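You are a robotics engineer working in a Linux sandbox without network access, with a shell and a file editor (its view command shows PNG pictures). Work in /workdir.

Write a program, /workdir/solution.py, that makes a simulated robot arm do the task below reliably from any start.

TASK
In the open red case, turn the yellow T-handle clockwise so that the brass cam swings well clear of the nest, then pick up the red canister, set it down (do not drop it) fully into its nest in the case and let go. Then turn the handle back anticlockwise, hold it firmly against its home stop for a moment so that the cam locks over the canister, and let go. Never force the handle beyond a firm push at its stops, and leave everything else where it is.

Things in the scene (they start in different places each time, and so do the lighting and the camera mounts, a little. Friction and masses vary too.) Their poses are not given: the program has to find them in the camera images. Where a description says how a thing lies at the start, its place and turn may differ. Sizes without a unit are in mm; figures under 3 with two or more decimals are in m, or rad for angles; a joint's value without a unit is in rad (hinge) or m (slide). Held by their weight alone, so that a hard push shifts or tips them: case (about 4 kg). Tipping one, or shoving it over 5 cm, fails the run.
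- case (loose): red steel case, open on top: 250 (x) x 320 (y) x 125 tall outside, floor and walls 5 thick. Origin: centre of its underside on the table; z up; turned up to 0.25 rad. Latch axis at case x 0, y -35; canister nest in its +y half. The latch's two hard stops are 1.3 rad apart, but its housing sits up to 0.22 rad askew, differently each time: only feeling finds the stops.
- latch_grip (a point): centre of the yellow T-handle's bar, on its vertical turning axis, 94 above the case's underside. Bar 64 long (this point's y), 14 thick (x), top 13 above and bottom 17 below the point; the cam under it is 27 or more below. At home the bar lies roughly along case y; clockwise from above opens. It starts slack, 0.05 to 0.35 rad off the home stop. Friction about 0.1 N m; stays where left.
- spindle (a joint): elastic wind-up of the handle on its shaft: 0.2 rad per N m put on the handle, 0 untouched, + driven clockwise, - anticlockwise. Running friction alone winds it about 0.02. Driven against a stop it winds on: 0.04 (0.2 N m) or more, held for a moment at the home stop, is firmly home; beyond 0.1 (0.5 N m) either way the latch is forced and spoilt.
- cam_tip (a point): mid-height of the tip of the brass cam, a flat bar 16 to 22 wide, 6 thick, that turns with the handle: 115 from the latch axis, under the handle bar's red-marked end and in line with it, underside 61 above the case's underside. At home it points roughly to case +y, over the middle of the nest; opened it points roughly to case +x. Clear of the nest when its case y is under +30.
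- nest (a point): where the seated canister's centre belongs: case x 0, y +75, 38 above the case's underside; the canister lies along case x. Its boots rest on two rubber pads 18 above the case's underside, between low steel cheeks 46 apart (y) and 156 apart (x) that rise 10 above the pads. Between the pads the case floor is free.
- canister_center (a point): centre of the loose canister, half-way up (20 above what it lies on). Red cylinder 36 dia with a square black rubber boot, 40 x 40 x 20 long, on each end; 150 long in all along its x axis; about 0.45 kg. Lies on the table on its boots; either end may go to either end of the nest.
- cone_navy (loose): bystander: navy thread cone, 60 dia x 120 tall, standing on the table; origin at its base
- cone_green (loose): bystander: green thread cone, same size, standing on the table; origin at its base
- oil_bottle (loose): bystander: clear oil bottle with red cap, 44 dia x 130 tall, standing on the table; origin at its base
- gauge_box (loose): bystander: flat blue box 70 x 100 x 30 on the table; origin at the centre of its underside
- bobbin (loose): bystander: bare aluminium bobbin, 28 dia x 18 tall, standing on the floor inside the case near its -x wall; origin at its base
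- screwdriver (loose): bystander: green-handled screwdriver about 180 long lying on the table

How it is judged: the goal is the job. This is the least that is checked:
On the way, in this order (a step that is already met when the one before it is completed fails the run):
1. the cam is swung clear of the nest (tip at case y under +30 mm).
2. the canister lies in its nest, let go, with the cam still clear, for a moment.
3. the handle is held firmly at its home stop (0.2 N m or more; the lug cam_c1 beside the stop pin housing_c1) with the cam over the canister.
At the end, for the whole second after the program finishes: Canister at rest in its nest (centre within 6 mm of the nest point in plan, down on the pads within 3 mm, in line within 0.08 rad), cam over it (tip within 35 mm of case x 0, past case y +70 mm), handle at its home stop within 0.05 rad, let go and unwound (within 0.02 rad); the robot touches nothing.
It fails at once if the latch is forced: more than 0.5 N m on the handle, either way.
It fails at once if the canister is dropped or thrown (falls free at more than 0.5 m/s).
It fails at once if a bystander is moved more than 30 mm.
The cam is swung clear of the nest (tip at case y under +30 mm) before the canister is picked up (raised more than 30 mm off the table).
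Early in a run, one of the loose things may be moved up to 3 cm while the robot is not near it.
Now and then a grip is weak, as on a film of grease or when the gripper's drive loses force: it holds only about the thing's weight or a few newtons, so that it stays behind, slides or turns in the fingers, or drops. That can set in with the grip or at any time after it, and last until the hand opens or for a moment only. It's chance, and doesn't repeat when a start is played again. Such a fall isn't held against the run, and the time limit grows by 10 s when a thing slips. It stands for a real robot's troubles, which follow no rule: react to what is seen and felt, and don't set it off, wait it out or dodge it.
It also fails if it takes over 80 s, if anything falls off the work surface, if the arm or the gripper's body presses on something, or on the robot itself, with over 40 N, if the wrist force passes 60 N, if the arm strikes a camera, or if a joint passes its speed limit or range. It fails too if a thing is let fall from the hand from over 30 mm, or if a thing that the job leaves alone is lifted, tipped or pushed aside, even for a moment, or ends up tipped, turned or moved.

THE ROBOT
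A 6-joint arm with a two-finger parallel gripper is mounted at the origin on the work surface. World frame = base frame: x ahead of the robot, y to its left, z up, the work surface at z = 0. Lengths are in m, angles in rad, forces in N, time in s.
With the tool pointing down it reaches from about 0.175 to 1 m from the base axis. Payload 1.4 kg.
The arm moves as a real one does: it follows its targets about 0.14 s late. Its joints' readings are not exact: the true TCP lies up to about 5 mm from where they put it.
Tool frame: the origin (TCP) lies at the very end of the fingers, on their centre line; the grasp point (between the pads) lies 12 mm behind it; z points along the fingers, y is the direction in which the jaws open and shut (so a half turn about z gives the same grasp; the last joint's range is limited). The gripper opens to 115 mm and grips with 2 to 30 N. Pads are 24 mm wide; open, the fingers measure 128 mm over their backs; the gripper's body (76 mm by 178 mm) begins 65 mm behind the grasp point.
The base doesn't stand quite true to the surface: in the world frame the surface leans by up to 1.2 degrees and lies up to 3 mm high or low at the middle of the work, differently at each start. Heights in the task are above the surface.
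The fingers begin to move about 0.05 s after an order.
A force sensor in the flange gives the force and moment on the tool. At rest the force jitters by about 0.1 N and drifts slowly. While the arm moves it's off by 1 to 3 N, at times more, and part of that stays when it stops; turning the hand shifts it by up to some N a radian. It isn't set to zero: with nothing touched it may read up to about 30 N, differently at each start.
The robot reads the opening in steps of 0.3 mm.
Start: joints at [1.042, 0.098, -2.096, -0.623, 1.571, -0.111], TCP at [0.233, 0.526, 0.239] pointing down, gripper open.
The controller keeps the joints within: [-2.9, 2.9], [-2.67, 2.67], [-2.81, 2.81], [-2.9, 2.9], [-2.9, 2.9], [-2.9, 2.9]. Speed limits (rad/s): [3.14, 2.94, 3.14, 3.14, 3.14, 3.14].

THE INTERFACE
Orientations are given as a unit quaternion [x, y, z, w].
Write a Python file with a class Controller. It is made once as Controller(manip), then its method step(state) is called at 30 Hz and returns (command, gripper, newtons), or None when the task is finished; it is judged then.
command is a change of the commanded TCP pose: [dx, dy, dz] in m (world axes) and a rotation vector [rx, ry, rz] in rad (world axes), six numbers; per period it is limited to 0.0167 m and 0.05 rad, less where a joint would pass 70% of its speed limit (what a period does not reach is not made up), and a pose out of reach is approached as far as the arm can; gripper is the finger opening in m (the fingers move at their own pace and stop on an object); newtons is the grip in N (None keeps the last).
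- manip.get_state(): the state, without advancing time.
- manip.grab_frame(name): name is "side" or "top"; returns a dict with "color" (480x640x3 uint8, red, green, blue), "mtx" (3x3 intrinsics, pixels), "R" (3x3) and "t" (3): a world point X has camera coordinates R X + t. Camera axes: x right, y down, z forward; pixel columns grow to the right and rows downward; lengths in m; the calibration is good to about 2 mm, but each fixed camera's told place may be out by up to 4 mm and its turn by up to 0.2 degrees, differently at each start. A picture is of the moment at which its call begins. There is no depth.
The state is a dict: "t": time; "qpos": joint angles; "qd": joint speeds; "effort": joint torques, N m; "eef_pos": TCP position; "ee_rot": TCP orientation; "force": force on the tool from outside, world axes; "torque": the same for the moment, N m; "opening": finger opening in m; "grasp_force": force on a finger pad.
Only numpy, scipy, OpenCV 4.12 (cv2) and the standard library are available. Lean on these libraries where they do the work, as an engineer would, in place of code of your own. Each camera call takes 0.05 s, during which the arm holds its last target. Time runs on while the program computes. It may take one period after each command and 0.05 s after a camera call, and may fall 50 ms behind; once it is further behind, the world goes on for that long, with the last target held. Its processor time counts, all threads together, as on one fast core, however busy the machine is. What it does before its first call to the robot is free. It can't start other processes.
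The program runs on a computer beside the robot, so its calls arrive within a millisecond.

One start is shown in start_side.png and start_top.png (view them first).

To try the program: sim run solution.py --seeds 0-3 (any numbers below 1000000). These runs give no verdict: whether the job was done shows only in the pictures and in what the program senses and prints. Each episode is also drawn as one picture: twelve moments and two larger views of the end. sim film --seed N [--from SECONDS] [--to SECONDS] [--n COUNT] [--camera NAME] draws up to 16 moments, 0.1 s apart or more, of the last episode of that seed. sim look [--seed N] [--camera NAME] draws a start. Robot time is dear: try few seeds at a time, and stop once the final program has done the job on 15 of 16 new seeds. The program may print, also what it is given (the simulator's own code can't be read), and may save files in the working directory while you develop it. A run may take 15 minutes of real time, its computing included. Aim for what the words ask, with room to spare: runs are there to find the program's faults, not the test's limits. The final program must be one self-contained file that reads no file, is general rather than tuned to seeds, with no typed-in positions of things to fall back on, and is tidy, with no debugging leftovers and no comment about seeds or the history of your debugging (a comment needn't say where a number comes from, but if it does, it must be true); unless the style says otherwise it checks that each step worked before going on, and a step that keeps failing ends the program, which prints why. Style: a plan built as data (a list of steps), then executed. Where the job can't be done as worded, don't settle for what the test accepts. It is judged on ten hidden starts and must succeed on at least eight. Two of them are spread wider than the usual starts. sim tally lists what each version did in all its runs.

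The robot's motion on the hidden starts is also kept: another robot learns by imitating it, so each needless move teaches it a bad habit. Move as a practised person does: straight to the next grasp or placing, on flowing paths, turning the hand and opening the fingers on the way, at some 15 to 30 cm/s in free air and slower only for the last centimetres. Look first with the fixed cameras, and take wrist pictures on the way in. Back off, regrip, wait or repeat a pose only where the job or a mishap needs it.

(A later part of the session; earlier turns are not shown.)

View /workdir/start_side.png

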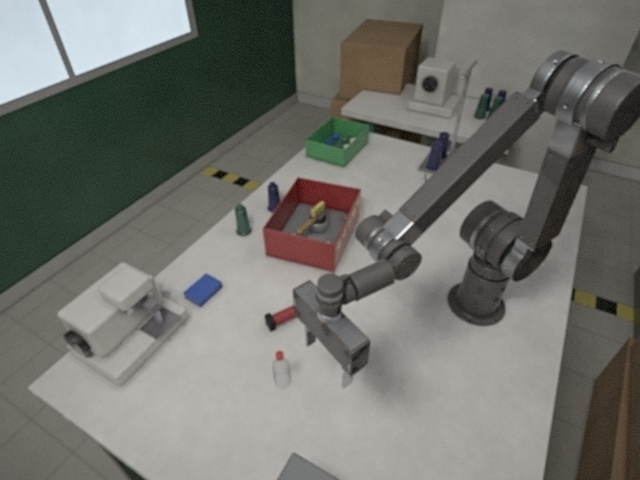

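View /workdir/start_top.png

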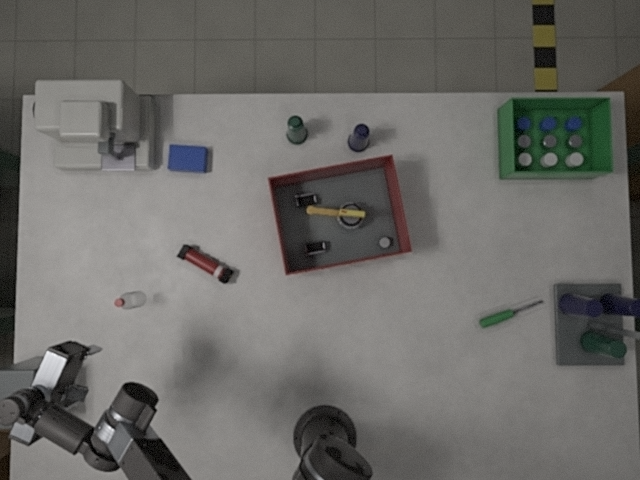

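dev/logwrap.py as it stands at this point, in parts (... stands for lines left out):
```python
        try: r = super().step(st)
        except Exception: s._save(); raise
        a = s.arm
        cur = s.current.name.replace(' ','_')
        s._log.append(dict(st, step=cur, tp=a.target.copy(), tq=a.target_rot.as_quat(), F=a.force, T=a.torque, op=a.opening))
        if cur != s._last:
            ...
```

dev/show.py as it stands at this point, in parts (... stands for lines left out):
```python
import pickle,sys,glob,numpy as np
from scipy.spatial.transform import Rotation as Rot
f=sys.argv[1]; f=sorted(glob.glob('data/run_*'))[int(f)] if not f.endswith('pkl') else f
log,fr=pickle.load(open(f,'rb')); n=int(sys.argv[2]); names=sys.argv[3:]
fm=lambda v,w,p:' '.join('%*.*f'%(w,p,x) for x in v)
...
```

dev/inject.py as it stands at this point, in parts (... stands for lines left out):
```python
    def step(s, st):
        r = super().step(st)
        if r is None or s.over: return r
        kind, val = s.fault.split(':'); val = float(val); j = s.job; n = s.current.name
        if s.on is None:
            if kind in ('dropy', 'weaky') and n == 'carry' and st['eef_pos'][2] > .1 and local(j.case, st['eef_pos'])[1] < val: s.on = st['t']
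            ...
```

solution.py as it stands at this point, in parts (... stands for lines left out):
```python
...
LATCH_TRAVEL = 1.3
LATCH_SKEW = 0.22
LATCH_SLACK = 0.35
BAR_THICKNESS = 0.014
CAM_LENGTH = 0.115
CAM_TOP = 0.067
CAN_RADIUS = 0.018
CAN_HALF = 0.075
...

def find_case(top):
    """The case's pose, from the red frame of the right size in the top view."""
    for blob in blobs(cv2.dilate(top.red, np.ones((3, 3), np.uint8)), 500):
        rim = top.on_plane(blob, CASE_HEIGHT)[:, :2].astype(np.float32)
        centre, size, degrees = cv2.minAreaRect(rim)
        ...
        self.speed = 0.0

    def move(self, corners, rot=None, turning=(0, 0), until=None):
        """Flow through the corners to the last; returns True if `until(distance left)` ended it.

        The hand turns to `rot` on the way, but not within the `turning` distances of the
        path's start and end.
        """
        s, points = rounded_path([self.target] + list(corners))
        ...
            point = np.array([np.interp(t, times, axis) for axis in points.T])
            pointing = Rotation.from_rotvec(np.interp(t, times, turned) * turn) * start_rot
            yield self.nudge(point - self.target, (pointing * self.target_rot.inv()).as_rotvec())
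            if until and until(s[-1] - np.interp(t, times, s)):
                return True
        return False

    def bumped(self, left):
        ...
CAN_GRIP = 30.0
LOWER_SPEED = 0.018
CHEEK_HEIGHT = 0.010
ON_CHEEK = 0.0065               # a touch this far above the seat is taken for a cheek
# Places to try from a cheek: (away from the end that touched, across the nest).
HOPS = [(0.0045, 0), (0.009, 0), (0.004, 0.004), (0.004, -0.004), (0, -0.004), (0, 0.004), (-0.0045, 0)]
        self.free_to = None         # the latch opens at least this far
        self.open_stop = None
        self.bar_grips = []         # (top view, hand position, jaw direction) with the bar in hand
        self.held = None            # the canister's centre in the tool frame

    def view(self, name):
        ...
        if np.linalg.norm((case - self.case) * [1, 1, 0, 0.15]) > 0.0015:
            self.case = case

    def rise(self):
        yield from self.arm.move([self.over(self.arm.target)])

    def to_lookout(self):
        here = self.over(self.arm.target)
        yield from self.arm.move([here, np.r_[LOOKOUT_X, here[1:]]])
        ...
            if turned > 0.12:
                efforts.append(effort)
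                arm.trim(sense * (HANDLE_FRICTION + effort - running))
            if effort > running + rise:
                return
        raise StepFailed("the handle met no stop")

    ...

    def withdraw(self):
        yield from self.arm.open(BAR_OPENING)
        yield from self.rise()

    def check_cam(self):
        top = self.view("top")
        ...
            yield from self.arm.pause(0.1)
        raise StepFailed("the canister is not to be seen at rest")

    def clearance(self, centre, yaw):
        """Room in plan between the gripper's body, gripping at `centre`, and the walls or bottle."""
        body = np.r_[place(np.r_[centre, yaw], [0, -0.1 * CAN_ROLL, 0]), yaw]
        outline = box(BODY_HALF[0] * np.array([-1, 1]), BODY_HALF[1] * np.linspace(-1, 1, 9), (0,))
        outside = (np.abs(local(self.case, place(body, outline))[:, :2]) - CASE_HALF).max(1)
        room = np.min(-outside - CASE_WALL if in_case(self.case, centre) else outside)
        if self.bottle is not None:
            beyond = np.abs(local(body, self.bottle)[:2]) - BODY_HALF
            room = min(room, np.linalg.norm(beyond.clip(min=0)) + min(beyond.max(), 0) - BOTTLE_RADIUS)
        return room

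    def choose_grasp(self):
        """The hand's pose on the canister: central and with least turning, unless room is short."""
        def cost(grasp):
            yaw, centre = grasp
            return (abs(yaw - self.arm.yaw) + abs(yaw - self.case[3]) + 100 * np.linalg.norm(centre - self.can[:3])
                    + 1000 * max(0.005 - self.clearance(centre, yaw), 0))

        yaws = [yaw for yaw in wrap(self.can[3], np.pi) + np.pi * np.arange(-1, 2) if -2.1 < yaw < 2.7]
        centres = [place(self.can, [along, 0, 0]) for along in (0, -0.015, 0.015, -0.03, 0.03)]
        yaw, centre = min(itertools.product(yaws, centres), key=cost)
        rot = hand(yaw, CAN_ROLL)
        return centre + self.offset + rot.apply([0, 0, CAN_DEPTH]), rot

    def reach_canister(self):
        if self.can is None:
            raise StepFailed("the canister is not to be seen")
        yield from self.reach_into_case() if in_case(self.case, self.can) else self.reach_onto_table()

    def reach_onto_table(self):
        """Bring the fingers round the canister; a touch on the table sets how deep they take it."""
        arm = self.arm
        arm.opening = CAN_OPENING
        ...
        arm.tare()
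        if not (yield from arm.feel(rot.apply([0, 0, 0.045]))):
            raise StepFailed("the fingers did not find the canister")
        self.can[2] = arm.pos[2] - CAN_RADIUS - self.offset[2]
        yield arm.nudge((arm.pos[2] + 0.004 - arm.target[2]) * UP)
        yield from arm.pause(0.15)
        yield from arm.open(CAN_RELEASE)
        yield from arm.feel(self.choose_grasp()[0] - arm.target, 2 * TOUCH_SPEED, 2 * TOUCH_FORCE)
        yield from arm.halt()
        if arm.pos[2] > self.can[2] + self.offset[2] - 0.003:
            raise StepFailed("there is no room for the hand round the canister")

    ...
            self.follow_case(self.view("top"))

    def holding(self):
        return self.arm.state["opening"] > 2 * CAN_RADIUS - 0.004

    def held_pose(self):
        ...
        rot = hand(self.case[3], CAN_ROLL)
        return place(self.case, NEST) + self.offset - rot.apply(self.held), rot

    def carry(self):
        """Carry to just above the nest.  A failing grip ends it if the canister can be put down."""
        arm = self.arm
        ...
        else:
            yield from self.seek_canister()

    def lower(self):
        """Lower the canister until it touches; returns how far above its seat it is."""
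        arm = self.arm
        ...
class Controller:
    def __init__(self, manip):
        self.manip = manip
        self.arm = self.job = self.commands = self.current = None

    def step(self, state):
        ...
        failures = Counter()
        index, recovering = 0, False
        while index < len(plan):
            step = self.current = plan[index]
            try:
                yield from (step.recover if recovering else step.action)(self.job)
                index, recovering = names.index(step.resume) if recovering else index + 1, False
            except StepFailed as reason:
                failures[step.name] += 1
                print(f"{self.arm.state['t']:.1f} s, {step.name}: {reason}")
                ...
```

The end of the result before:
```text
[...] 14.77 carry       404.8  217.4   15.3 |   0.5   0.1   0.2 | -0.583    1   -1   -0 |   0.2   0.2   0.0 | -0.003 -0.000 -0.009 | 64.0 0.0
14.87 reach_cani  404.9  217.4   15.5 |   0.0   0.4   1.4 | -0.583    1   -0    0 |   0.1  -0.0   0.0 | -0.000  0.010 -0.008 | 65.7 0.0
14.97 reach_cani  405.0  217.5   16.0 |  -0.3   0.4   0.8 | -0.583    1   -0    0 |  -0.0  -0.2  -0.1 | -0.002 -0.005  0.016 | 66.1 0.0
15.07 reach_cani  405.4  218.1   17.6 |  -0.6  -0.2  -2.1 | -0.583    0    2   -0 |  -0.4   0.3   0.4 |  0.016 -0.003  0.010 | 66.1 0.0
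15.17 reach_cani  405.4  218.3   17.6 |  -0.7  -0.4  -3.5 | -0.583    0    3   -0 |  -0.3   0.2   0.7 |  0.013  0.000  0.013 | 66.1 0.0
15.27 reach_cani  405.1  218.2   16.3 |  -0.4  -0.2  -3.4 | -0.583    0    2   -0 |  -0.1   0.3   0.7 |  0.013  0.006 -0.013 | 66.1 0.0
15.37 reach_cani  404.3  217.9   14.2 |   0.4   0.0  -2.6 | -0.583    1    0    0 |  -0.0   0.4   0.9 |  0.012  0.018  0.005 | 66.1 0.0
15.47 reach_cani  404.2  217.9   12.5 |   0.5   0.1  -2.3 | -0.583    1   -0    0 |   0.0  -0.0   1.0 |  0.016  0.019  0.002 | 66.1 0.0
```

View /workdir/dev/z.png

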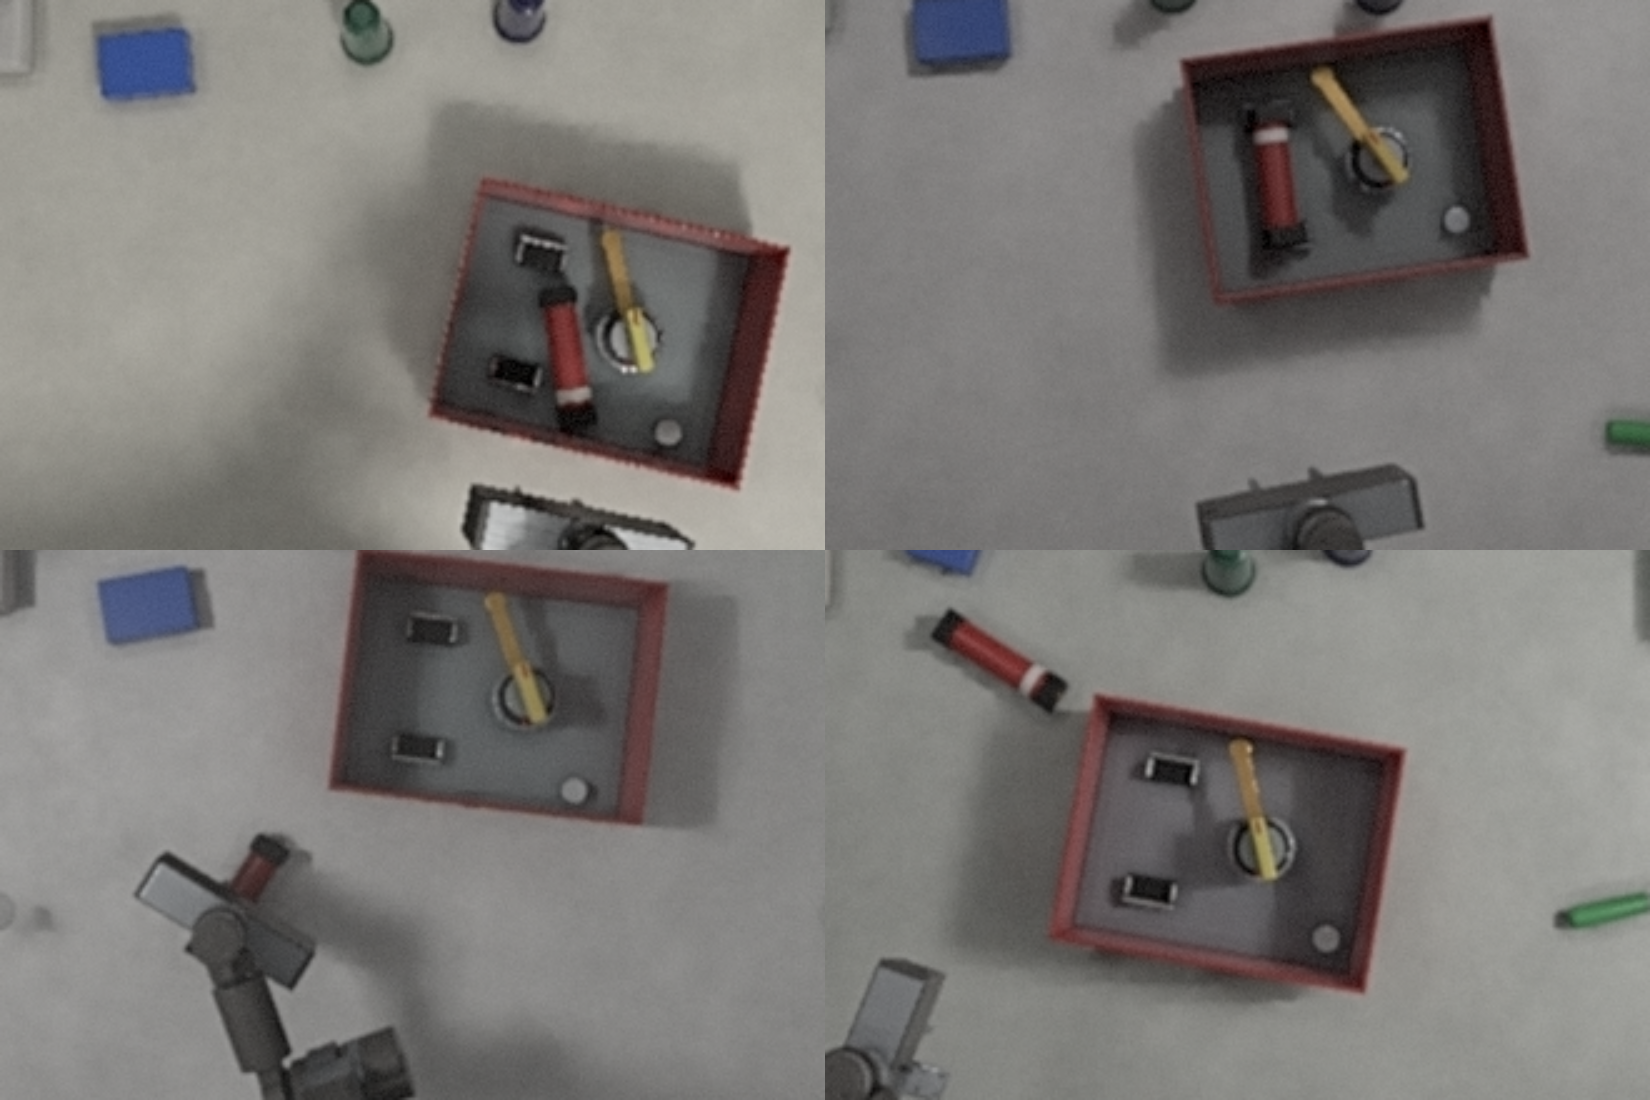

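```bash
cd /workdir; python3 - <<'E'
s=open('dev/tail.py').read()
def rep(a,b):
    global s
    assert s.count(a)>=1,a
    s=s.replace(a,b)
def between(a,b,new):
    global s
    i=s.index(a); j=s.index(b,i); s=s[:i]+new+s[j:]
rep('''return self.arm.state["opening"] > 2 * CAN_RADIUS - 0.004''','''return abs(self.arm.state["opening"] - 2 * CAN_RADIUS) < 0.003 and self.arm.state["grasp_force"] > 1''')
between("    def carry(self","    def lower(self",'''    def carry_fault(self, left):
        """Why the carry must end, if it must.  A failing grip ends it where it can be put down."""
        arm = self.arm
        if not self.holding():
            return "the canister slipped out"
        if arm.bumped(left):
            return "the canister met something on the way down"
        if arm.weak:
            centre = self.held_pose()[:3]
            over_free_table = not in_case(self.case, centre) and self.clearance(centre, arm.yaw) > 0
            if over_free_table or np.linalg.norm((centre - self.can[:3])[:2]) < 0.005:
                return "the grip on the canister is failing"
        return None

    def carry(self):
        arm = self.arm
        seat, rot = self.seat_pose()
        height = 0.09 if np.linalg.norm((seat - arm.target)[:2]) < 0.02 else OVER_WALLS
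        corners = [self.over(arm.target, height), self.over(seat, height), seat + (CHEEK_HEIGHT + 0.007) * UP]
        fault = yield from arm.move(corners, rot, (0.11, 0.12), until=self.carry_fault)
        if fault:
            raise StepFailed(fault)

    def recover_canister(self):
        """Put the canister straight down if it is still in hand; otherwise go and find it."""
        arm = self.arm
        yield from arm.halt()
        rest = (self.can[:3] + self.offset - arm.rot.apply(self.held))[2]
        if self.holding() and arm.target[2] > rest + 0.002:
            if arm.target[2] > rest + 0.02:
                yield from arm.move([np.r_[arm.target[:2], rest + 0.015]],
                                    until=lambda left: not self.holding() or arm.bumped(left))
            if self.holding():
                arm.tare()
                yield from arm.feel(-0.025 * UP, LOWER_SPEED)
            yield from arm.halt()
        if self.holding() and abs(arm.pos[2] - rest) < 0.008:
            self.can[[0, 1, 3]] = self.held_pose()[[0, 1, 3]]
            yield from arm.open(CAN_OPENING)
            yield from arm.pause(0.15)
        else:
            yield from self.seek_canister()

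''')
rep('''Flow through the corners to the last; returns True if `until(distance left)` ended it.

        The hand turns to `rot` on the way, but not within the `turning` distances of the
        path's start and end.''','''Flow through the corners to the last one.

        The hand turns to `rot` on the way, but not within the `turning` distances of the
        path's start and end.  If `until(distance left)` answers, the move ends with that answer.''')
rep('''            if until and until(s[-1] - np.interp(t, times, s)):
                return True
        return False''','''            answer = until and until(s[-1] - np.interp(t, times, s))
            if answer:
                return answer
        return None''')
between("    def clearance(self","    def reach_canister",'''    def clearance(self, centre, yaw):
        """Room in plan for the gripper's body when it grips at `centre`."""
        body = np.r_[place(np.r_[centre, yaw], [0, -0.1 * CAN_ROLL, 0]), yaw]

        def room_to(point, radius):
            beyond = np.abs(local(body, point)[:2]) - BODY_HALF
            return np.linalg.norm(beyond.clip(min=0)) + min(beyond.max(), 0) - radius

        outline = box(BODY_HALF[0] * np.array([-1, 1]), BODY_HALF[1] * np.linspace(-1, 1, 9), (0,))
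        outside = (np.abs(local(self.case, place(body, outline))[:, :2]) - CASE_HALF).max(1)
        if not in_case(self.case, centre):
            return min(outside.min(), np.inf if self.bottle is None else room_to(self.bottle, BOTTLE_RADIUS))
        on_floor = abs(local(self.case, centre)[1] - NEST[1]) > BOOT
        return min(-outside.max() - CASE_WALL, room_to(place(self.case, LATCH), BAR_HALF) if on_floor else np.inf)

    def choose_grasp(self):
        """The hand's pose on the canister: central and with least turning, unless room is short."""
        def cost(grasp):
            yaw, centre = grasp
            blocked = sum(abs(yaw - other_yaw) < 0.5 and np.linalg.norm((centre - other)[:2]) < 0.01
                          for other_yaw, other in self.blocked_grasps)
            return (abs(yaw - self.arm.yaw) + abs(yaw - self.case[3]) + 100 * np.linalg.norm(centre - self.can[:3])
                    + 1000 * max(0.005 - self.clearance(centre, yaw), 0) + 100 * blocked)

        yaws = [yaw for yaw in wrap(self.can[3], np.pi) + np.pi * np.arange(-1, 2) if -2.1 < yaw < 2.7]
        centres = [place(self.can, [along, 0, 0]) for along in (0, -0.015, 0.015, -0.03, 0.03)]
        yaw, centre = self.grasp = min(itertools.product(yaws, centres), key=cost)
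        rot = hand(yaw, CAN_ROLL)
        return centre + self.offset + rot.apply([0, 0, CAN_DEPTH]), rot

''')
rep('''        yield from self.reach_into_case() if in_case(self.case, self.can) else self.reach_onto_table()
''','''        reach = self.reach_into_case if in_case(self.case, self.can) else self.reach_onto_table
        try:
            yield from reach()
        except StepFailed:
            self.blocked_grasps.append(self.grasp)
            raise
''')
rep('''        self.held = None ''','''        self.grasp = None           # (hand's yaw, point on the canister's axis)
        self.blocked_grasps = []
        self.held = None ''')
rep("        yield from arm.feel(self.choose_grasp()[0] - arm.target, 2 * TOUCH_SPEED, 2 * TOUCH_FORCE)\n",
    "        yield from arm.feel(rot.apply([0, 0, arm.target[2] - centre + CAN_DEPTH]), 2 * TOUCH_SPEED, 2 * TOUCH_FORCE)\n")
rep("        self.can[2] = arm.pos[2] - CAN_RADIUS - self.offset[2]\n","        centre = arm.pos[2] - CAN_RADIUS\n        self.can[2] = centre - self.offset[2]\n")
rep("if arm.pos[2] > self.can[2] + self.offset[2] - 0.003:","if arm.pos[2] > centre - 0.003:")
rep("            if effort > running + rise:\n","            if effort > running + rise or (not efforts and sense * arm.torque[2] > 2 * HANDLE_FRICTION):\n")
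rep("ON_CHEEK = 0.0065","ON_CHEEK = 0.006 ")
rep("self.arm = self.job = self.commands = self.current = None","self.arm = self.job = self.commands = None")
rep("step = self.current = plan[index]","step = plan[index]")
rep('''                yield from (step.recover if recovering else step.action)(self.job)
                index, recovering = names.index(step.resume) if recovering else index + 1, False
''','''                if recovering:
                    yield from step.recover(self.job)
                    index, recovering = names.index(step.resume), False
                else:
                    yield from step.action(self.job)
                    index += 1
''')
rep('''    def rise(self):
        yield from self.arm.move([self.over(self.arm.target)])

''','')
rep("        yield from self.rise()\n","        yield from self.arm.move([self.over(self.arm.target)])\n")
open('dev/tail.py','w').write(s)
s=open('dev/head.py').read()
rep("BAR_THICKNESS = 0.014\n","BAR_THICKNESS = 0.014\nBAR_HALF = 0.032\n")
rep("cv2.dilate(top.red, np.ones((3, 3), np.uint8))","cv2.dilate(top.red, np.ones((5, 5), np.uint8))")
open('dev/head.py','w').write(s)
s=open('dev/logwrap.py').read()
rep("s.current.name.replace","s.job._cur.replace")
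s+='''
def _named(st):
    def act(j):
        j._cur = st.name
        yield from st.action(j)
    return st._replace(action=act)
PLAN = [_named(st) for st in PLAN]
'''
open('dev/logwrap.py','w').write(s)
E
sed -i 's/s.current.name/j._cur/' dev/inject.py; cat dev/head.py dev/tail.py > solution.py; cat solution.py; awk 'length>120' solution.py
cat > dev/rob.py <<'E'
import pickle,glob,sys
sys.path.insert(0,'.')
from solution import *
rng=np.random.default_rng(0); bad=0;n=0;E=[]
for f in sorted(glob.glob('data/run_*')):
    log,fr=pickle.load(open(f,'rb')); F=fr[0][2]; v=View(F); c0=find_case(v); a0=find_cam(v,c0); k0=find_canister(v,c0,.02)
    for sat,gain in((.7,1),(1,.55),(.8,1.45),(.75,.7)):
        im=F['color'].astype(float); g=im.mean(2,keepdims=True); im=(g+(im-g)*sat)*gain*rng.uniform(.93,1.07,3)+rng.normal(0,2,im.shape)
        v=View(dict(F,color=im.clip(0,255).astype(np.uint8))); n+=1
        try:
            c=find_case(v); a=find_cam(v,c); k=find_canister(v,c,.02); E.append([np.linalg.norm((c-c0)[:2]),abs(a-a0),np.linalg.norm((k-k0)[:2])])
        except Exception as e: print(f[-8:],sat,gain,e); bad+=1
print(bad,n,np.max(E,0))
E
python3 dev/rob.py
```

```text
"""Open the latch in the red case, seat the canister in its nest and lock the latch again.

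The job is the list PLAN at the end of the file.  The fixed cameras place things to a few
millimetres; touch does the rest: the handle gives the latch axis and its stops, the table
gives the height.  Lengths are in m, angles in rad.  A pose is (x, y, z, yaw).
"""
import itertools
from collections import Counter, deque, namedtuple

import cv2
import numpy as np
from scipy.optimize import least_squares
from scipy.spatial.transform import Rotation

DT = 1 / 30
UP = np.array([0.0, 0.0, 1.0])

# The things, in their own frames.
CASE_HALF = np.array([0.125, 0.160])
CASE_HEIGHT = 0.125
CASE_WALL = 0.005
LATCH = np.array([0.0, -0.035, 0.094])
NEST = np.array([0.0, 0.075, 0.038])
LATCH_TRAVEL = 1.3
LATCH_SKEW = 0.22
LATCH_SLACK = 0.35
BAR_THICKNESS = 0.014
BAR_HALF = 0.032
CAM_LENGTH = 0.115
CAM_TOP = 0.067
CAN_RADIUS = 0.018
CAN_HALF = 0.075
BOOT = 0.020                    # a boot's length, and half its width
BOTTLE_RADIUS = 0.022
BOTTLE_HEIGHT = 0.130


class StepFailed(Exception):
    """A step's check was not met; the message says why."""


def about_z(angle):
    return Rotation.from_rotvec(angle * UP)


def wrap(angle, period=2 * np.pi):
    return (angle + period / 2) % period - period / 2


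def place(pose, points):
    """World coordinates of points given in the frame of a pose."""
    c, s = np.cos(pose[3]), np.sin(pose[3])
    return np.asarray(points) @ np.array([[c, s, 0], [-s, c, 0], [0, 0, 1]]) + pose[:3]


def local(pose, points):
    """Coordinates of world points in the frame of a pose."""
    return place(np.r_[0, 0, 0, -pose[3]], np.asarray(points) - pose[:3])


def in_case(case, point):
    return np.all(np.abs(local(case, point[:3])[:2]) < CASE_HALF)


# ---------------------------------------------------------------- seeing

def box(xs, ys, zs):
    return np.array(list(itertools.product(xs, ys, zs)))


# A model is a list of convex parts: (vertices, whether the part is red rather than black).
CASE_SHELL = box(CASE_HALF[0] * np.array([-1, 1]), CASE_HALF[1] * np.array([-1, 1]), (0, CASE_HEIGHT))
CASE_MODEL = [(CASE_SHELL, True)]
CAN_MODEL = [(box((end * CAN_HALF, end * (CAN_HALF - BOOT)), (-BOOT, BOOT), (-BOOT, BOOT)), False)
             for end in (-1, 1)]
CAN_MODEL.append((np.array([(end * (CAN_HALF - BOOT), CAN_RADIUS * np.cos(a), CAN_RADIUS * np.sin(a))
                            for end in (-1, 1) for a in np.arange(24) * np.pi / 12]), True))

# The black boots do not show against the case's dark floor, so there the barrel alone is used.
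BARREL_MODEL = [(box((BOOT - CAN_HALF, CAN_HALF - BOOT), (-CAN_RADIUS, CAN_RADIUS), (0.005,)), True)]


class View:
    """One camera picture, with its geometry and colour channels."""

    def __init__(self, frame):
        self.K, self.R, self.t = (np.asarray(frame[key], float) for key in ("mtx", "R", "t"))
        self.eye = -self.R.T @ self.t
        image = frame["color"].astype(np.float32)
        table = np.median(image[120:400:8, 120:520:8], axis=(0, 1))
        image *= (150 / table).astype(np.float32)
        r, g, b = cv2.split(cv2.GaussianBlur(image, (3, 3), 0.7))
        self.brightness, self.redness = r, r - g
        self.darkness = -image[..., 1] ** 2 / 300       # undoes the gamma, which shifts blurred edges
        self.red = (r - g - np.maximum(g - b, 0) > 0.06 * r + 5).astype(np.uint8)
        self.yellow = (g - b > 0.15 * g + 6) & (r > 0.92 * g)

    def project(self, points):
        uvw = (points @ self.R.T + self.t) @ self.K.T
        return uvw[..., :2] / uvw[..., 2:]

    def on_plane(self, mask, z):
        """World points at height z that are seen in the mask's pixels."""
        v, u = np.nonzero(mask)
        rays = np.c_[u, v, np.ones(len(u))] @ np.linalg.inv(self.K).T @ self.R
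        return self.eye + rays * ((z - self.eye[2]) / rays[:, 2:])

    def silhouette(self, points):
        hull = cv2.convexHull(self.project(points).round().astype(np.int32))
        return cv2.fillConvexPoly(np.zeros_like(self.red), hull, 1)

    def edges(self, model, pose, reach, trusted):
        """Search `reach` pixels either side of the model's outline for the real one.

        Returns the model points, outward normals and pixels of the edges found, and the
        share of the outline that they make up.
        """
        pixels = [self.project(place(pose, part)).astype(np.float32) for part, _ in model]
        hulls = [cv2.convexHull(uv, returnPoints=False).ravel() for uv in pixels]
        steps = np.arange(-reach - 1, reach + 1.25, 0.5)
        found, tried = [], 0
        for i, (part, is_red) in enumerate(model):
            points, normals = [], []
            for a, b in zip(hulls[i], np.roll(hulls[i], -1)):
                side = pixels[i][b] - pixels[i][a]
                length = np.hypot(*side)
                if length > 5:
                    share = np.linspace(2 / length, 1 - 2 / length, int(np.clip(length / 2, 2, 24)))
                    points += list(part[a] + np.outer(share, part[b] - part[a]))
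                    normals += [(side[1] / length, -side[0] / length)] * len(share)
            points, normals = np.array(points), np.array(normals)
            if trusted:
                keep = trusted(points)
                points, normals = points[keep], normals[keep]
            uv = self.project(place(pose, points))
            for j in set(range(len(model))) - {i}:
                free = [cv2.pointPolygonTest(pixels[j][hulls[j]], tuple(q), True) < -1 for q in uv + normals]
                points, normals, uv = points[free], normals[free], uv[free]
            if not len(uv):
                continue
            grid = (uv[:, None] + steps[:, None] * normals[:, None]).astype(np.float32)
            red_fall, dark_fall = (profile[:, :-4] - profile[:, 4:] for profile in (
                cv2.remap(channel, grid, None, cv2.INTER_LINEAR) for channel in (self.redness, self.darkness)))
            fall = red_fall if is_red and reach > 3 else dark_fall
            rows, peak = np.arange(len(uv)), np.clip(fall.argmax(1), 1, fall.shape[1] - 2)
            before, at, after = (fall[rows, peak + k] for k in (-1, 0, 1))
            shift = steps[peak + 2] + 0.25 * (before - after) / np.minimum(before - 2 * at + after, -1e-3)
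            sharp = (at > 4) & (at >= before) & (at >= after)
            if is_red:
                sharp &= red_fall[rows, peak] > 2.5
            found.append(np.c_[points, normals, uv + shift[:, None] * normals][sharp])
            tried += len(uv)
        found = np.vstack(found)
        return found[:, :3], found[:, 3:5], found[:, 5:], len(found) / tried


def fit_outline(view, model, pose, reaches, trusted=None):
    """Fit x, y and yaw to the model's outline, or to the points of it that `trusted` picks.

    Also returns the share of that outline which agrees with the fit.
    """
    free = np.eye(4)[[0, 1, 3]]
    for reach in reaches:
        points, normals, uv, seen = view.edges(model, pose, reach, trusted)

        def misses(change):
            return np.sum((view.project(place(pose + change @ free, points)) - uv) * normals, axis=1)

        fit = least_squares(lambda change: np.r_[misses(change), 10 * change], np.zeros(3), x_scale="jac",
                            loss="soft_l1" if reach > 3 else "cauchy", f_scale=0.6, max_nfev=12, ftol=1e-3)
        agreed = seen * np.sum(np.abs(misses(fit.x)) < 1) / max(len(uv), 1)
        pose = pose + fit.x @ free
    return pose, agreed


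def blobs(mask, least_area):
    """The connected parts of a mask, largest first."""
    _, labels, stats, _ = cv2.connectedComponentsWithStats(mask)
    areas = stats[1:, cv2.CC_STAT_AREA]
    return [labels == i + 1 for i in np.argsort(-areas) if areas[i] >= least_area]


def long_axis(points):
    """Centre, direction, width and length of an oblong patch of world points."""
    variances, axes = np.linalg.eigh(np.cov(points[:, :2].T))
    return points.mean(0), np.arctan2(axes[1, 1], axes[0, 1]), *np.sqrt(12 * np.abs(variances))


def find_case(top):
    """The case's pose, from the red frame of the right size in the top view."""
    for blob in blobs(cv2.dilate(top.red, np.ones((5, 5), np.uint8)), 500):
        rim = top.on_plane(blob, CASE_HEIGHT)[:, :2].astype(np.float32)
        centre, size, degrees = cv2.minAreaRect(rim)
        if np.abs(np.sort(size) - 2 * CASE_HALF).max() < 0.05:
            return track_case(top, np.r_[centre, 0, wrap(np.radians(degrees), np.pi / 2)])
    raise StepFailed("the case is not to be seen")


def track_case(top, pose):
    """The case's pose near a known one; the arm may hide part of it."""
    eye = local(pose, top.eye)[:2]

    def seen_from_inside(points):
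        """A wall seen edge-on or from outside has no clear outline."""
        on_wall = np.abs(points[:, :2]) > CASE_HALF - 1e-6
        return ~np.any(on_wall & (np.sign(points[:, :2]) * eye > CASE_HALF - 0.025), axis=1)

    pose, agreed = fit_outline(top, CASE_MODEL, pose, (18, 6, 3, 2), seen_from_inside)
    if agreed < 0.35:
        raise StepFailed("too little of the case's rim is to be seen")
    return pose


def red_things(view, case):
    """Red patches other than the case's walls, largest first."""
    inner = CASE_HALF - CASE_WALL
    floor, mouth = (view.silhouette(place(case, box((-inner[0], inner[0]), (-inner[1], inner[1]), (z,))))
                    for z in (CASE_WALL, CASE_HEIGHT))
    walls = view.silhouette(place(case, CASE_SHELL)) - (floor & mouth)
    return blobs(view.red & ~cv2.dilate(walls, np.ones((9, 9), np.uint8)), 25)


def centred_on_barrel(view, pose):
    """Slide a pose along its axis onto the brightest barrel-long stretch: red and white band alike."""
    axis = place(pose, np.outer(np.arange(-80, 81) * 0.001, [1, 0, 0]))
    profile = cv2.remap(view.brightness, view.project(axis)[None].astype(np.float32), None, cv2.INTER_LINEAR)[0]
    span = round(2000 * (CAN_HALF - BOOT))
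    return np.r_[axis[np.convolve(profile, np.ones(span), "valid").argmax() + span // 2], pose[3]]


def fit_barrel(view, pose):
    return fit_outline(view, BARREL_MODEL, pose, (5, 4, 4))


def find_canister(view, case, z):
    """The pose of the canister's centre, taken to be at height z; None if it is hidden."""
    for blob in red_things(view, case):
        centre, yaw, width, length = long_axis(view.on_plane(blob, z))
        if width < 0.02 or not 0.055 < length < 0.14:
            continue
        pose = np.r_[centre, yaw]
        if in_case(case, centre):
            pose, agreed = fit_barrel(view, centred_on_barrel(view, pose))
        else:
            pose, agreed = fit_outline(view, CAN_MODEL, pose, (7, 4, 3, 2))
        if agreed > 0.35:
            return pose
    return None


def find_bottle(top, case):
    """Where the oil bottle stands, by its red cap; None if it is hidden."""
    for blob in red_things(top, case):
        centre, _, _, length = long_axis(top.on_plane(blob, case[2] + BOTTLE_HEIGHT - 0.008))
        if 0.014 < length < 0.04 and not in_case(case, centre):
            return centre
    return None


def find_cam(top, case):
    """The cam's angle, clockwise from the case's +y."""
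    x, y, _ = (local(case, top.on_plane(top.yellow, case[2] + CAM_TOP)) - LATCH).T
    radius, angle = np.hypot(x, y), np.arctan2(x, y)
    on_cam = (radius > 0.055) & (radius < CAM_LENGTH) & (angle > -0.6) & (angle < 1.9)
    if on_cam.sum() < 40:
        raise StepFailed("the cam is not to be seen")
    return np.mean(angle[on_cam & (np.abs(angle - np.median(angle[on_cam])) < 0.25)])


def with_height(top, side, model, pose):
    """A pose from the top view, moved along its line of sight to where the side view sees it."""
    other, agreed = fit_outline(side, model, pose, (7, 4, 3, 2))
    if agreed < 0.4:
        return pose
    centre = np.vstack([part for part, _ in model]).mean(0)
    here, there = place(pose, centre), place(other, centre)
    along = np.linalg.lstsq(np.c_[here - top.eye, side.eye - there], there - here, rcond=None)[0][0]
    return pose + np.r_[along * (here - top.eye), 0]


# ---------------------------------------------------------------- moving

SPEED = 0.28
ACCELERATION = 0.8
TURN_SPEED = 1.3
EASE_IN = 5.0                   # 1/s: speed per distance left, so that the arm arrives without swinging
TOUCH_SPEED = 0.013
TOUCH_FORCE = 2.5
GIVE = 0.0008                   # m/s per N with which the hand yields


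def hand(yaw, roll=0.0):
    """The hand pointing down with its x axis at `yaw`, rolled about that axis."""
    return Rotation.from_euler("xz", [np.pi + roll, yaw])


def rounded_path(corners, radius=0.07):
    """Distances and points, about a millimetre apart, along a polyline with rounded corners."""
    corners = [corners[0]] + [b for a, b in zip(corners, corners[1:]) if np.linalg.norm(b - a) > 1e-4]
    knots, u = [corners[0]], np.linspace(0, 1, 60)[:, None]
    for i in range(1, len(corners) - 1):
        ends = []
        for j in (i - 1, i + 1):
            leg = corners[j] - corners[i]
            most = 0.5 if 0 < j < len(corners) - 1 else 0.7
            ends.append(corners[i] + leg * min(radius / np.linalg.norm(leg), most))
        knots += list((1 - u) ** 2 * ends[0] + 2 * u * (1 - u) * corners[i] + u ** 2 * ends[1])
    knots = np.array(knots + [corners[-1]])
    along = np.r_[0, np.cumsum(np.linalg.norm(np.diff(knots, axis=0), axis=1) + 1e-7)]
    s = np.linspace(0, along[-1], max(int(along[-1] / 0.001), 20))
    return s, np.column_stack([np.interp(s, along, axis) for axis in knots.T])


class Arm:
    """The arm's readings, and its motions as generators that yield one command a period."""

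    def __init__(self, state):
        self.target = np.array(state["eef_pos"], float)
        self.target_rot = Rotation.from_quat(state["ee_rot"])
        self.speed = 0.0
        self.opening, self.grip = state["opening"], 10.0
        self.readings = deque(maxlen=5)
        self.sense(state)
        self.tare()

    def sense(self, state):
        self.state = state
        self.pos = np.array(state["eef_pos"], float)
        self.rot = Rotation.from_quat(state["ee_rot"])
        self.readings.append(self.rot.inv().apply([state["force"], state["torque"]]))

    def tare(self):
        """Take the present reading as zero.  The sensor's offset turns with the hand."""
        self.zero = np.mean(self.readings, axis=0)

    def trim(self, twist):
        """Shift the zero so that the moment about the vertical reads `twist`."""
        self.zero[1] += self.rot.inv().apply((self.torque[2] - twist) * UP)

    @property
    def weak(self):
        return self.state["grasp_force"] < 0.85 * self.grip

    @property
    def force(self):
        return self.rot.apply(self.readings[-1][0] - self.zero[0])

    @property
    def torque(self):
        return self.rot.apply(self.readings[-1][1] - self.zero[1])

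    @property
    def yaw(self):
        x = self.rot.apply([1, 0, 0])
        return np.arctan2(x[1], x[0])
< truncated lines 356-671 >
...top = self.view("top")
        self.follow_case(top)
        self.cam = find_cam(top, self.case)
        if abs(self.cam - (self.open_stop - LATCH_TRAVEL)) > 0.15:
            raise StepFailed("the cam is not at home")
        yield self.arm.nudge()

    # ---- the canister

    def spot_canister(self, top, side):
        """Find the canister and the bottle; `can` is None if the canister is hidden."""
        bottle = find_bottle(top, self.case)
        self.bottle = self.bottle if bottle is None else bottle
        self.can, self.can_from_side = find_canister(top, self.case, self.case[2] + BOOT), None
        if self.can is None:
            return
        if in_case(self.case, self.can):
            self.can = find_canister(top, self.case, self.case[2] + NEST[2])
        else:
            self.can = with_height(top, side, CAN_MODEL, self.can)
            self.can_from_side = find_canister(side, self.case, self.can[2])

    def seek_canister(self):
        """Take the empty hand out of the view and find where the canister has come to rest."""
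        yield from self.arm.halt()
        yield from self.arm.open(CAN_RELEASE)
        yield from self.to_lookout()
        for _ in range(10):
            before, top = self.can, self.view("top")
            self.follow_case(top)
            self.spot_canister(top, self.view("side"))
            if before is not None and self.can is not None and np.linalg.norm((self.can - before)[:2]) < 0.002:
                return
            yield from self.arm.pause(0.1)
        raise StepFailed("the canister is not to be seen at rest")

    def clearance(self, centre, yaw):
        """Room in plan for the gripper's body when it grips at `centre`."""
        body = np.r_[place(np.r_[centre, yaw], [0, -0.1 * CAN_ROLL, 0]), yaw]

        def room_to(point, radius):
            beyond = np.abs(local(body, point)[:2]) - BODY_HALF
            return np.linalg.norm(beyond.clip(min=0)) + min(beyond.max(), 0) - radius

        outline = box(BODY_HALF[0] * np.array([-1, 1]), BODY_HALF[1] * np.linspace(-1, 1, 9), (0,))
        outside = (np.abs(local(self.case, place(body, outline))[:, :2]) - CASE_HALF).max(1)
        if not in_case(self.case, centre):
            return min(outside.min(), np.inf if self.bottle is None else room_to(self.bottle, BOTTLE_RADIUS))
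        on_floor = abs(local(self.case, centre)[1] - NEST[1]) > BOOT
        return min(-outside.max() - CASE_WALL, room_to(place(self.case, LATCH), BAR_HALF) if on_floor else np.inf)

    def choose_grasp(self):
        """The hand's pose on the canister: central and with least turning, unless room is short."""
        def cost(grasp):
            yaw, centre = grasp
            blocked = sum(abs(yaw - other_yaw) < 0.5 and np.linalg.norm((centre - other)[:2]) < 0.01
                          for other_yaw, other in self.blocked_grasps)
            return (abs(yaw - self.arm.yaw) + abs(yaw - self.case[3]) + 100 * np.linalg.norm(centre - self.can[:3])
                    + 1000 * max(0.005 - self.clearance(centre, yaw), 0) + 100 * blocked)

        yaws = [yaw for yaw in wrap(self.can[3], np.pi) + np.pi * np.arange(-1, 2) if -2.1 < yaw < 2.7]
        centres = [place(self.can, [along, 0, 0]) for along in (0, -0.015, 0.015, -0.03, 0.03)]
        yaw, centre = self.grasp = min(itertools.product(yaws, centres), key=cost)
        rot = hand(yaw, CAN_ROLL)
        return centre + self.offset + rot.apply([0, 0, CAN_DEPTH]), rot

    def reach_canister(self):
        if self.can is None:
            raise StepFailed("the canister is not to be seen")
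        reach = self.reach_into_case if in_case(self.case, self.can) else self.reach_onto_table
        try:
            yield from reach()
        except StepFailed:
            self.blocked_grasps.append(self.grasp)
            raise

    def reach_onto_table(self):
        """Bring the fingers round the canister; a touch on the table sets how deep they take it."""
        arm = self.arm
        arm.opening = CAN_OPENING
        goal, rot = self.choose_grasp()
        corners, turn_after = [self.over(arm.target), self.over(goal)], 0.04
        if np.linalg.norm(goal - arm.target) < 0.015:
            corners = []
        elif np.linalg.norm((goal - arm.target)[:2]) > 0.2 and self.can_from_side is not None:
            yield from arm.move(corners + [goal], rot, (turn_after, 0.2), until=lambda left: left < 0.25)
            seen = find_canister(self.view("side"), self.case, self.can[2])
            if seen is not None and 0.005 < np.linalg.norm((seen - self.can_from_side)[:2]) < 0.06:
                self.can = self.can + seen - self.can_from_side
                goal, rot = self.choose_grasp()
            corners, turn_after = [self.over(goal)], 0.0
        if (yield from arm.move(corners + [goal + 0.003 * UP], rot, (turn_after, 0.1), until=arm.bumped)):
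            raise StepFailed("the hand met something on the way down to the canister")
        arm.tare()
        touched = yield from arm.feel(-0.028 * UP)
        centre = arm.pos[2] - (CAN_OPENING / 2 + FINGER_THICKNESS) * np.sin(CAN_ROLL) + BOOT
        if not touched or abs(centre - self.can[2]) > 0.018:
            raise StepFailed("the fingers did not find the table")
        self.offset[2] = centre - self.can[2]
        yield arm.nudge((centre - CAN_DEPTH - arm.target[2]) * UP)
        yield from arm.pause(0.1)

    def reach_into_case(self):
        """Bring the fingers round a canister that fell in the case; a touch on it gives its height."""
        arm = self.arm
        goal, rot = self.choose_grasp()
        if np.linalg.norm(goal - arm.target) < 0.015:
            arm.tare()
            return
        arm.opening = 0.0
        above = goal - rot.apply([0, 0, 0.05])
        if (yield from arm.move([self.over(arm.target), self.over(above), above], rot, (0.04, 0.06), until=arm.bumped)):
            raise StepFailed("the hand met something on the way down to the canister")
        arm.tare()
        if not (yield from arm.feel(rot.apply([0, 0, 0.045]))):
            raise StepFailed("the fingers did not find the canister")
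        centre = arm.pos[2] - CAN_RADIUS
        self.can[2] = centre - self.offset[2]
        yield arm.nudge((arm.pos[2] + 0.004 - arm.target[2]) * UP)
        yield from arm.pause(0.15)
        yield from arm.open(CAN_RELEASE)
        yield from arm.feel(rot.apply([0, 0, arm.target[2] - centre + CAN_DEPTH]), 2 * TOUCH_SPEED, 2 * TOUCH_FORCE)
        yield from arm.halt()
        if arm.pos[2] > centre - 0.003:
            raise StepFailed("there is no room for the hand round the canister")

    def grip_canister(self):
        arm = self.arm
        if not (yield from arm.close(2 * CAN_RADIUS, CAN_GRIP)):
            raise StepFailed("the canister is not between the fingers")
        self.held = arm.rot.inv().apply(self.can[:3] + self.offset - arm.pos) * [1, 0, 1]
        if not in_case(self.case, self.can):
            self.follow_case(self.view("top"))

    def holding(self):
        return abs(self.arm.state["opening"] - 2 * CAN_RADIUS) < 0.003 and self.arm.state["grasp_force"] > 1

    def held_pose(self):
        return np.r_[self.arm.pos + self.arm.rot.apply(self.held) - self.offset, self.arm.yaw]

    def seat_pose(self):
        rot = hand(self.case[3], CAN_ROLL)
        return place(self.case, NEST) + self.offset - rot.apply(self.held), rot

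    def carry_fault(self, left):
        """Why the carry must end, if it must.  A failing grip ends it where it can be put down."""
        arm = self.arm
        if not self.holding():
            return "the canister slipped out"
        if arm.bumped(left):
            return "the canister met something on the way down"
        if arm.weak:
            centre = self.held_pose()[:3]
            over_free_table = not in_case(self.case, centre) and self.clearance(centre, arm.yaw) > 0
            if over_free_table or np.linalg.norm((centre - self.can[:3])[:2]) < 0.005:
                return "the grip on the canister is failing"
        return None

    def carry(self):
        arm = self.arm
        seat, rot = self.seat_pose()
        height = 0.09 if np.linalg.norm((seat - arm.target)[:2]) < 0.02 else OVER_WALLS
        corners = [self.over(arm.target, height), self.over(seat, height), seat + (CHEEK_HEIGHT + 0.007) * UP]
        fault = yield from arm.move(corners, rot, (0.11, 0.12), until=self.carry_fault)
        if fault:
            raise StepFailed(fault)

    def recover_canister(self):
        """Put the canister straight down if it is still in hand; otherwise go and find it."""
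        arm = self.arm
        yield from arm.halt()
        rest = (self.can[:3] + self.offset - arm.rot.apply(self.held))[2]
        if self.holding() and arm.target[2] > rest + 0.002:
            if arm.target[2] > rest + 0.02:
                yield from arm.move([np.r_[arm.target[:2], rest + 0.015]],
                                    until=lambda left: not self.holding() or arm.bumped(left))
            if self.holding():
                arm.tare()
                yield from arm.feel(-0.025 * UP, LOWER_SPEED)
            yield from arm.halt()
        if self.holding() and abs(arm.pos[2] - rest) < 0.008:
            self.can[[0, 1, 3]] = self.held_pose()[[0, 1, 3]]
            yield from arm.open(CAN_OPENING)
            yield from arm.pause(0.15)
        else:
            yield from self.seek_canister()

    def lower(self):
        """Lower the canister until it touches; returns how far above its seat it is."""
        arm = self.arm
        seat = self.seat_pose()[0]
        touched = yield from arm.feel((seat[2] - 0.01 - arm.target[2]) * UP, LOWER_SPEED)
        if not (touched and self.holding()):
            raise StepFailed("the canister did not find the nest" if self.holding() else "the canister slipped out")
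        return arm.pos[2] - seat[2]

    def hop_into_nest(self):
        """From a cheek, try places close by until the canister goes down or is boxed in sideways."""
        arm = self.arm
        to_case = about_z(-self.case[3])
        force, torque = to_case.apply([arm.force, arm.torque])
        away = np.sign(torque[1] + SENSOR_HEIGHT * force[0])
        start = arm.target.copy()
        for along, across in HOPS:
            yield arm.nudge((arm.pos[2] + 0.002 - arm.target[2]) * UP)
            yield from arm.pause(0.17)
            shift = (start + to_case.inv().apply([away * along, across, 0]) - arm.target) * [1, 1, 0]
            boxed_in = yield from arm.feel(shift, LOWER_SPEED, 4.0)
            if boxed_in:
                yield arm.nudge((arm.pos - arm.target) * [1, 1, 0] - 0.002 * shift / np.linalg.norm(shift))
                yield from arm.pause(0.2)
            if (yield from self.lower()) < ON_CHEEK or boxed_in:
                return
        raise StepFailed("the canister would not go down between the cheeks")

    def set_down(self):
        """Lower the canister into the nest, then ease the grip so that it settles on both pads."""
        arm = self.arm
        arm.tare()
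        if (yield from self.lower()) > ON_CHEEK:
            yield from self.hop_into_nest()
        arm.grip = 10.0
        if not (yield from arm.feel(-0.012 * UP, 0.006, 6.0)):
            raise StepFailed("the nest does not take the canister's weight")

    def release(self):
        self.arm.opening = CAN_RELEASE
        yield from self.arm.halt()
        yield from self.arm.open(CAN_RELEASE)

    def check_canister(self):
        top = self.view("top")
        self.follow_case(top)
        nest = np.r_[place(self.case, NEST), self.case[3]]
        can, agreed = fit_barrel(top, nest)
        if agreed < 0.3 or np.linalg.norm((can - nest)[:2]) > 0.01 or abs(can[3] - nest[3]) > 0.08:
            raise StepFailed("the canister is not lying in its nest")
        yield self.arm.nudge()


# ---------------------------------------------------------------- the plan

# When a step fails, `recover` runs and the plan goes on from the step named `resume`.
Step = namedtuple("Step", "name action recover resume")
PLAN = [
    Step("survey", Job.survey, Job.wait, "survey"),
    Step("reach handle", Job.reach_handle, Job.stand_back, "reach handle"),
    Step("grip handle", Job.grip_handle, Job.stand_back, "reach handle"),
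    Step("swing open", Job.swing_open, Job.loosen, "grip handle"),
    Step("leave handle", Job.leave_handle, Job.stand_back, "reach handle"),
    Step("reach canister", Job.reach_canister, Job.seek_canister, "reach canister"),
    Step("grip canister", Job.grip_canister, Job.seek_canister, "reach canister"),
    Step("carry", Job.carry, Job.recover_canister, "reach canister"),
    Step("set down", Job.set_down, Job.seek_canister, "reach canister"),
    Step("release", Job.release, Job.wait, "release"),
    Step("return to handle", Job.return_to_handle, Job.stand_back, "return to handle"),
    Step("check nest", Job.check_canister, Job.seek_canister, "reach canister"),
    Step("grip handle again", Job.grip_handle, Job.stand_back, "return to handle"),
    Step("lock", Job.lock, Job.loosen, "grip handle again"),
    Step("withdraw", Job.withdraw, Job.wait, "withdraw"),
    Step("check cam", Job.check_cam, Job.stand_back, "return to handle"),
    Step("check canister", Job.check_canister, Job.stand_back, "reach handle"),
]
ATTEMPTS = 4


class Controller:
    def __init__(self, manip):
        self.manip = manip
        self.arm = self.job = self.commands = None

    def step(self, state):
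        if self.arm is None:
            self.arm = Arm(state)
            self.job = Job(self.manip, self.arm)
            self.commands = self.execute(PLAN)
        self.arm.sense(state)
        return next(self.commands, None)

    def execute(self, plan):
        names = [step.name for step in plan]
        failures = Counter()
        index, recovering = 0, False
        while index < len(plan):
            step = plan[index]
            try:
                if recovering:
                    yield from step.recover(self.job)
                    index, recovering = names.index(step.resume), False
                else:
                    yield from step.action(self.job)
                    index += 1
            except StepFailed as reason:
                failures[step.name] += 1
                print(f"{self.arm.state['t']:.1f} s, {step.name}: {reason}")
                if failures[step.name] >= ATTEMPTS:
                    print(f"Giving up: '{step.name}' failed {ATTEMPTS} times.")
                    yield from self.arm.halt()
                    return
                recovering = True
        print("Done: the canister is in its nest and the latch is locked.")
0112.pkl 0.7 1 the cam is not to be seen
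0112.pkl 0.75 0.7 the cam is not to be seen
1959.pkl 0.7 1 the cam is not to be seen
0668.pkl 0.7 1 the cam is not to be seen
5117.pkl 0.8 1.45 too little of the case's rim is to be seen
5121.pkl 0.7 1 the cam is not to be seen
6 112 [0.0004313  0.01083685 0.00026146]
```

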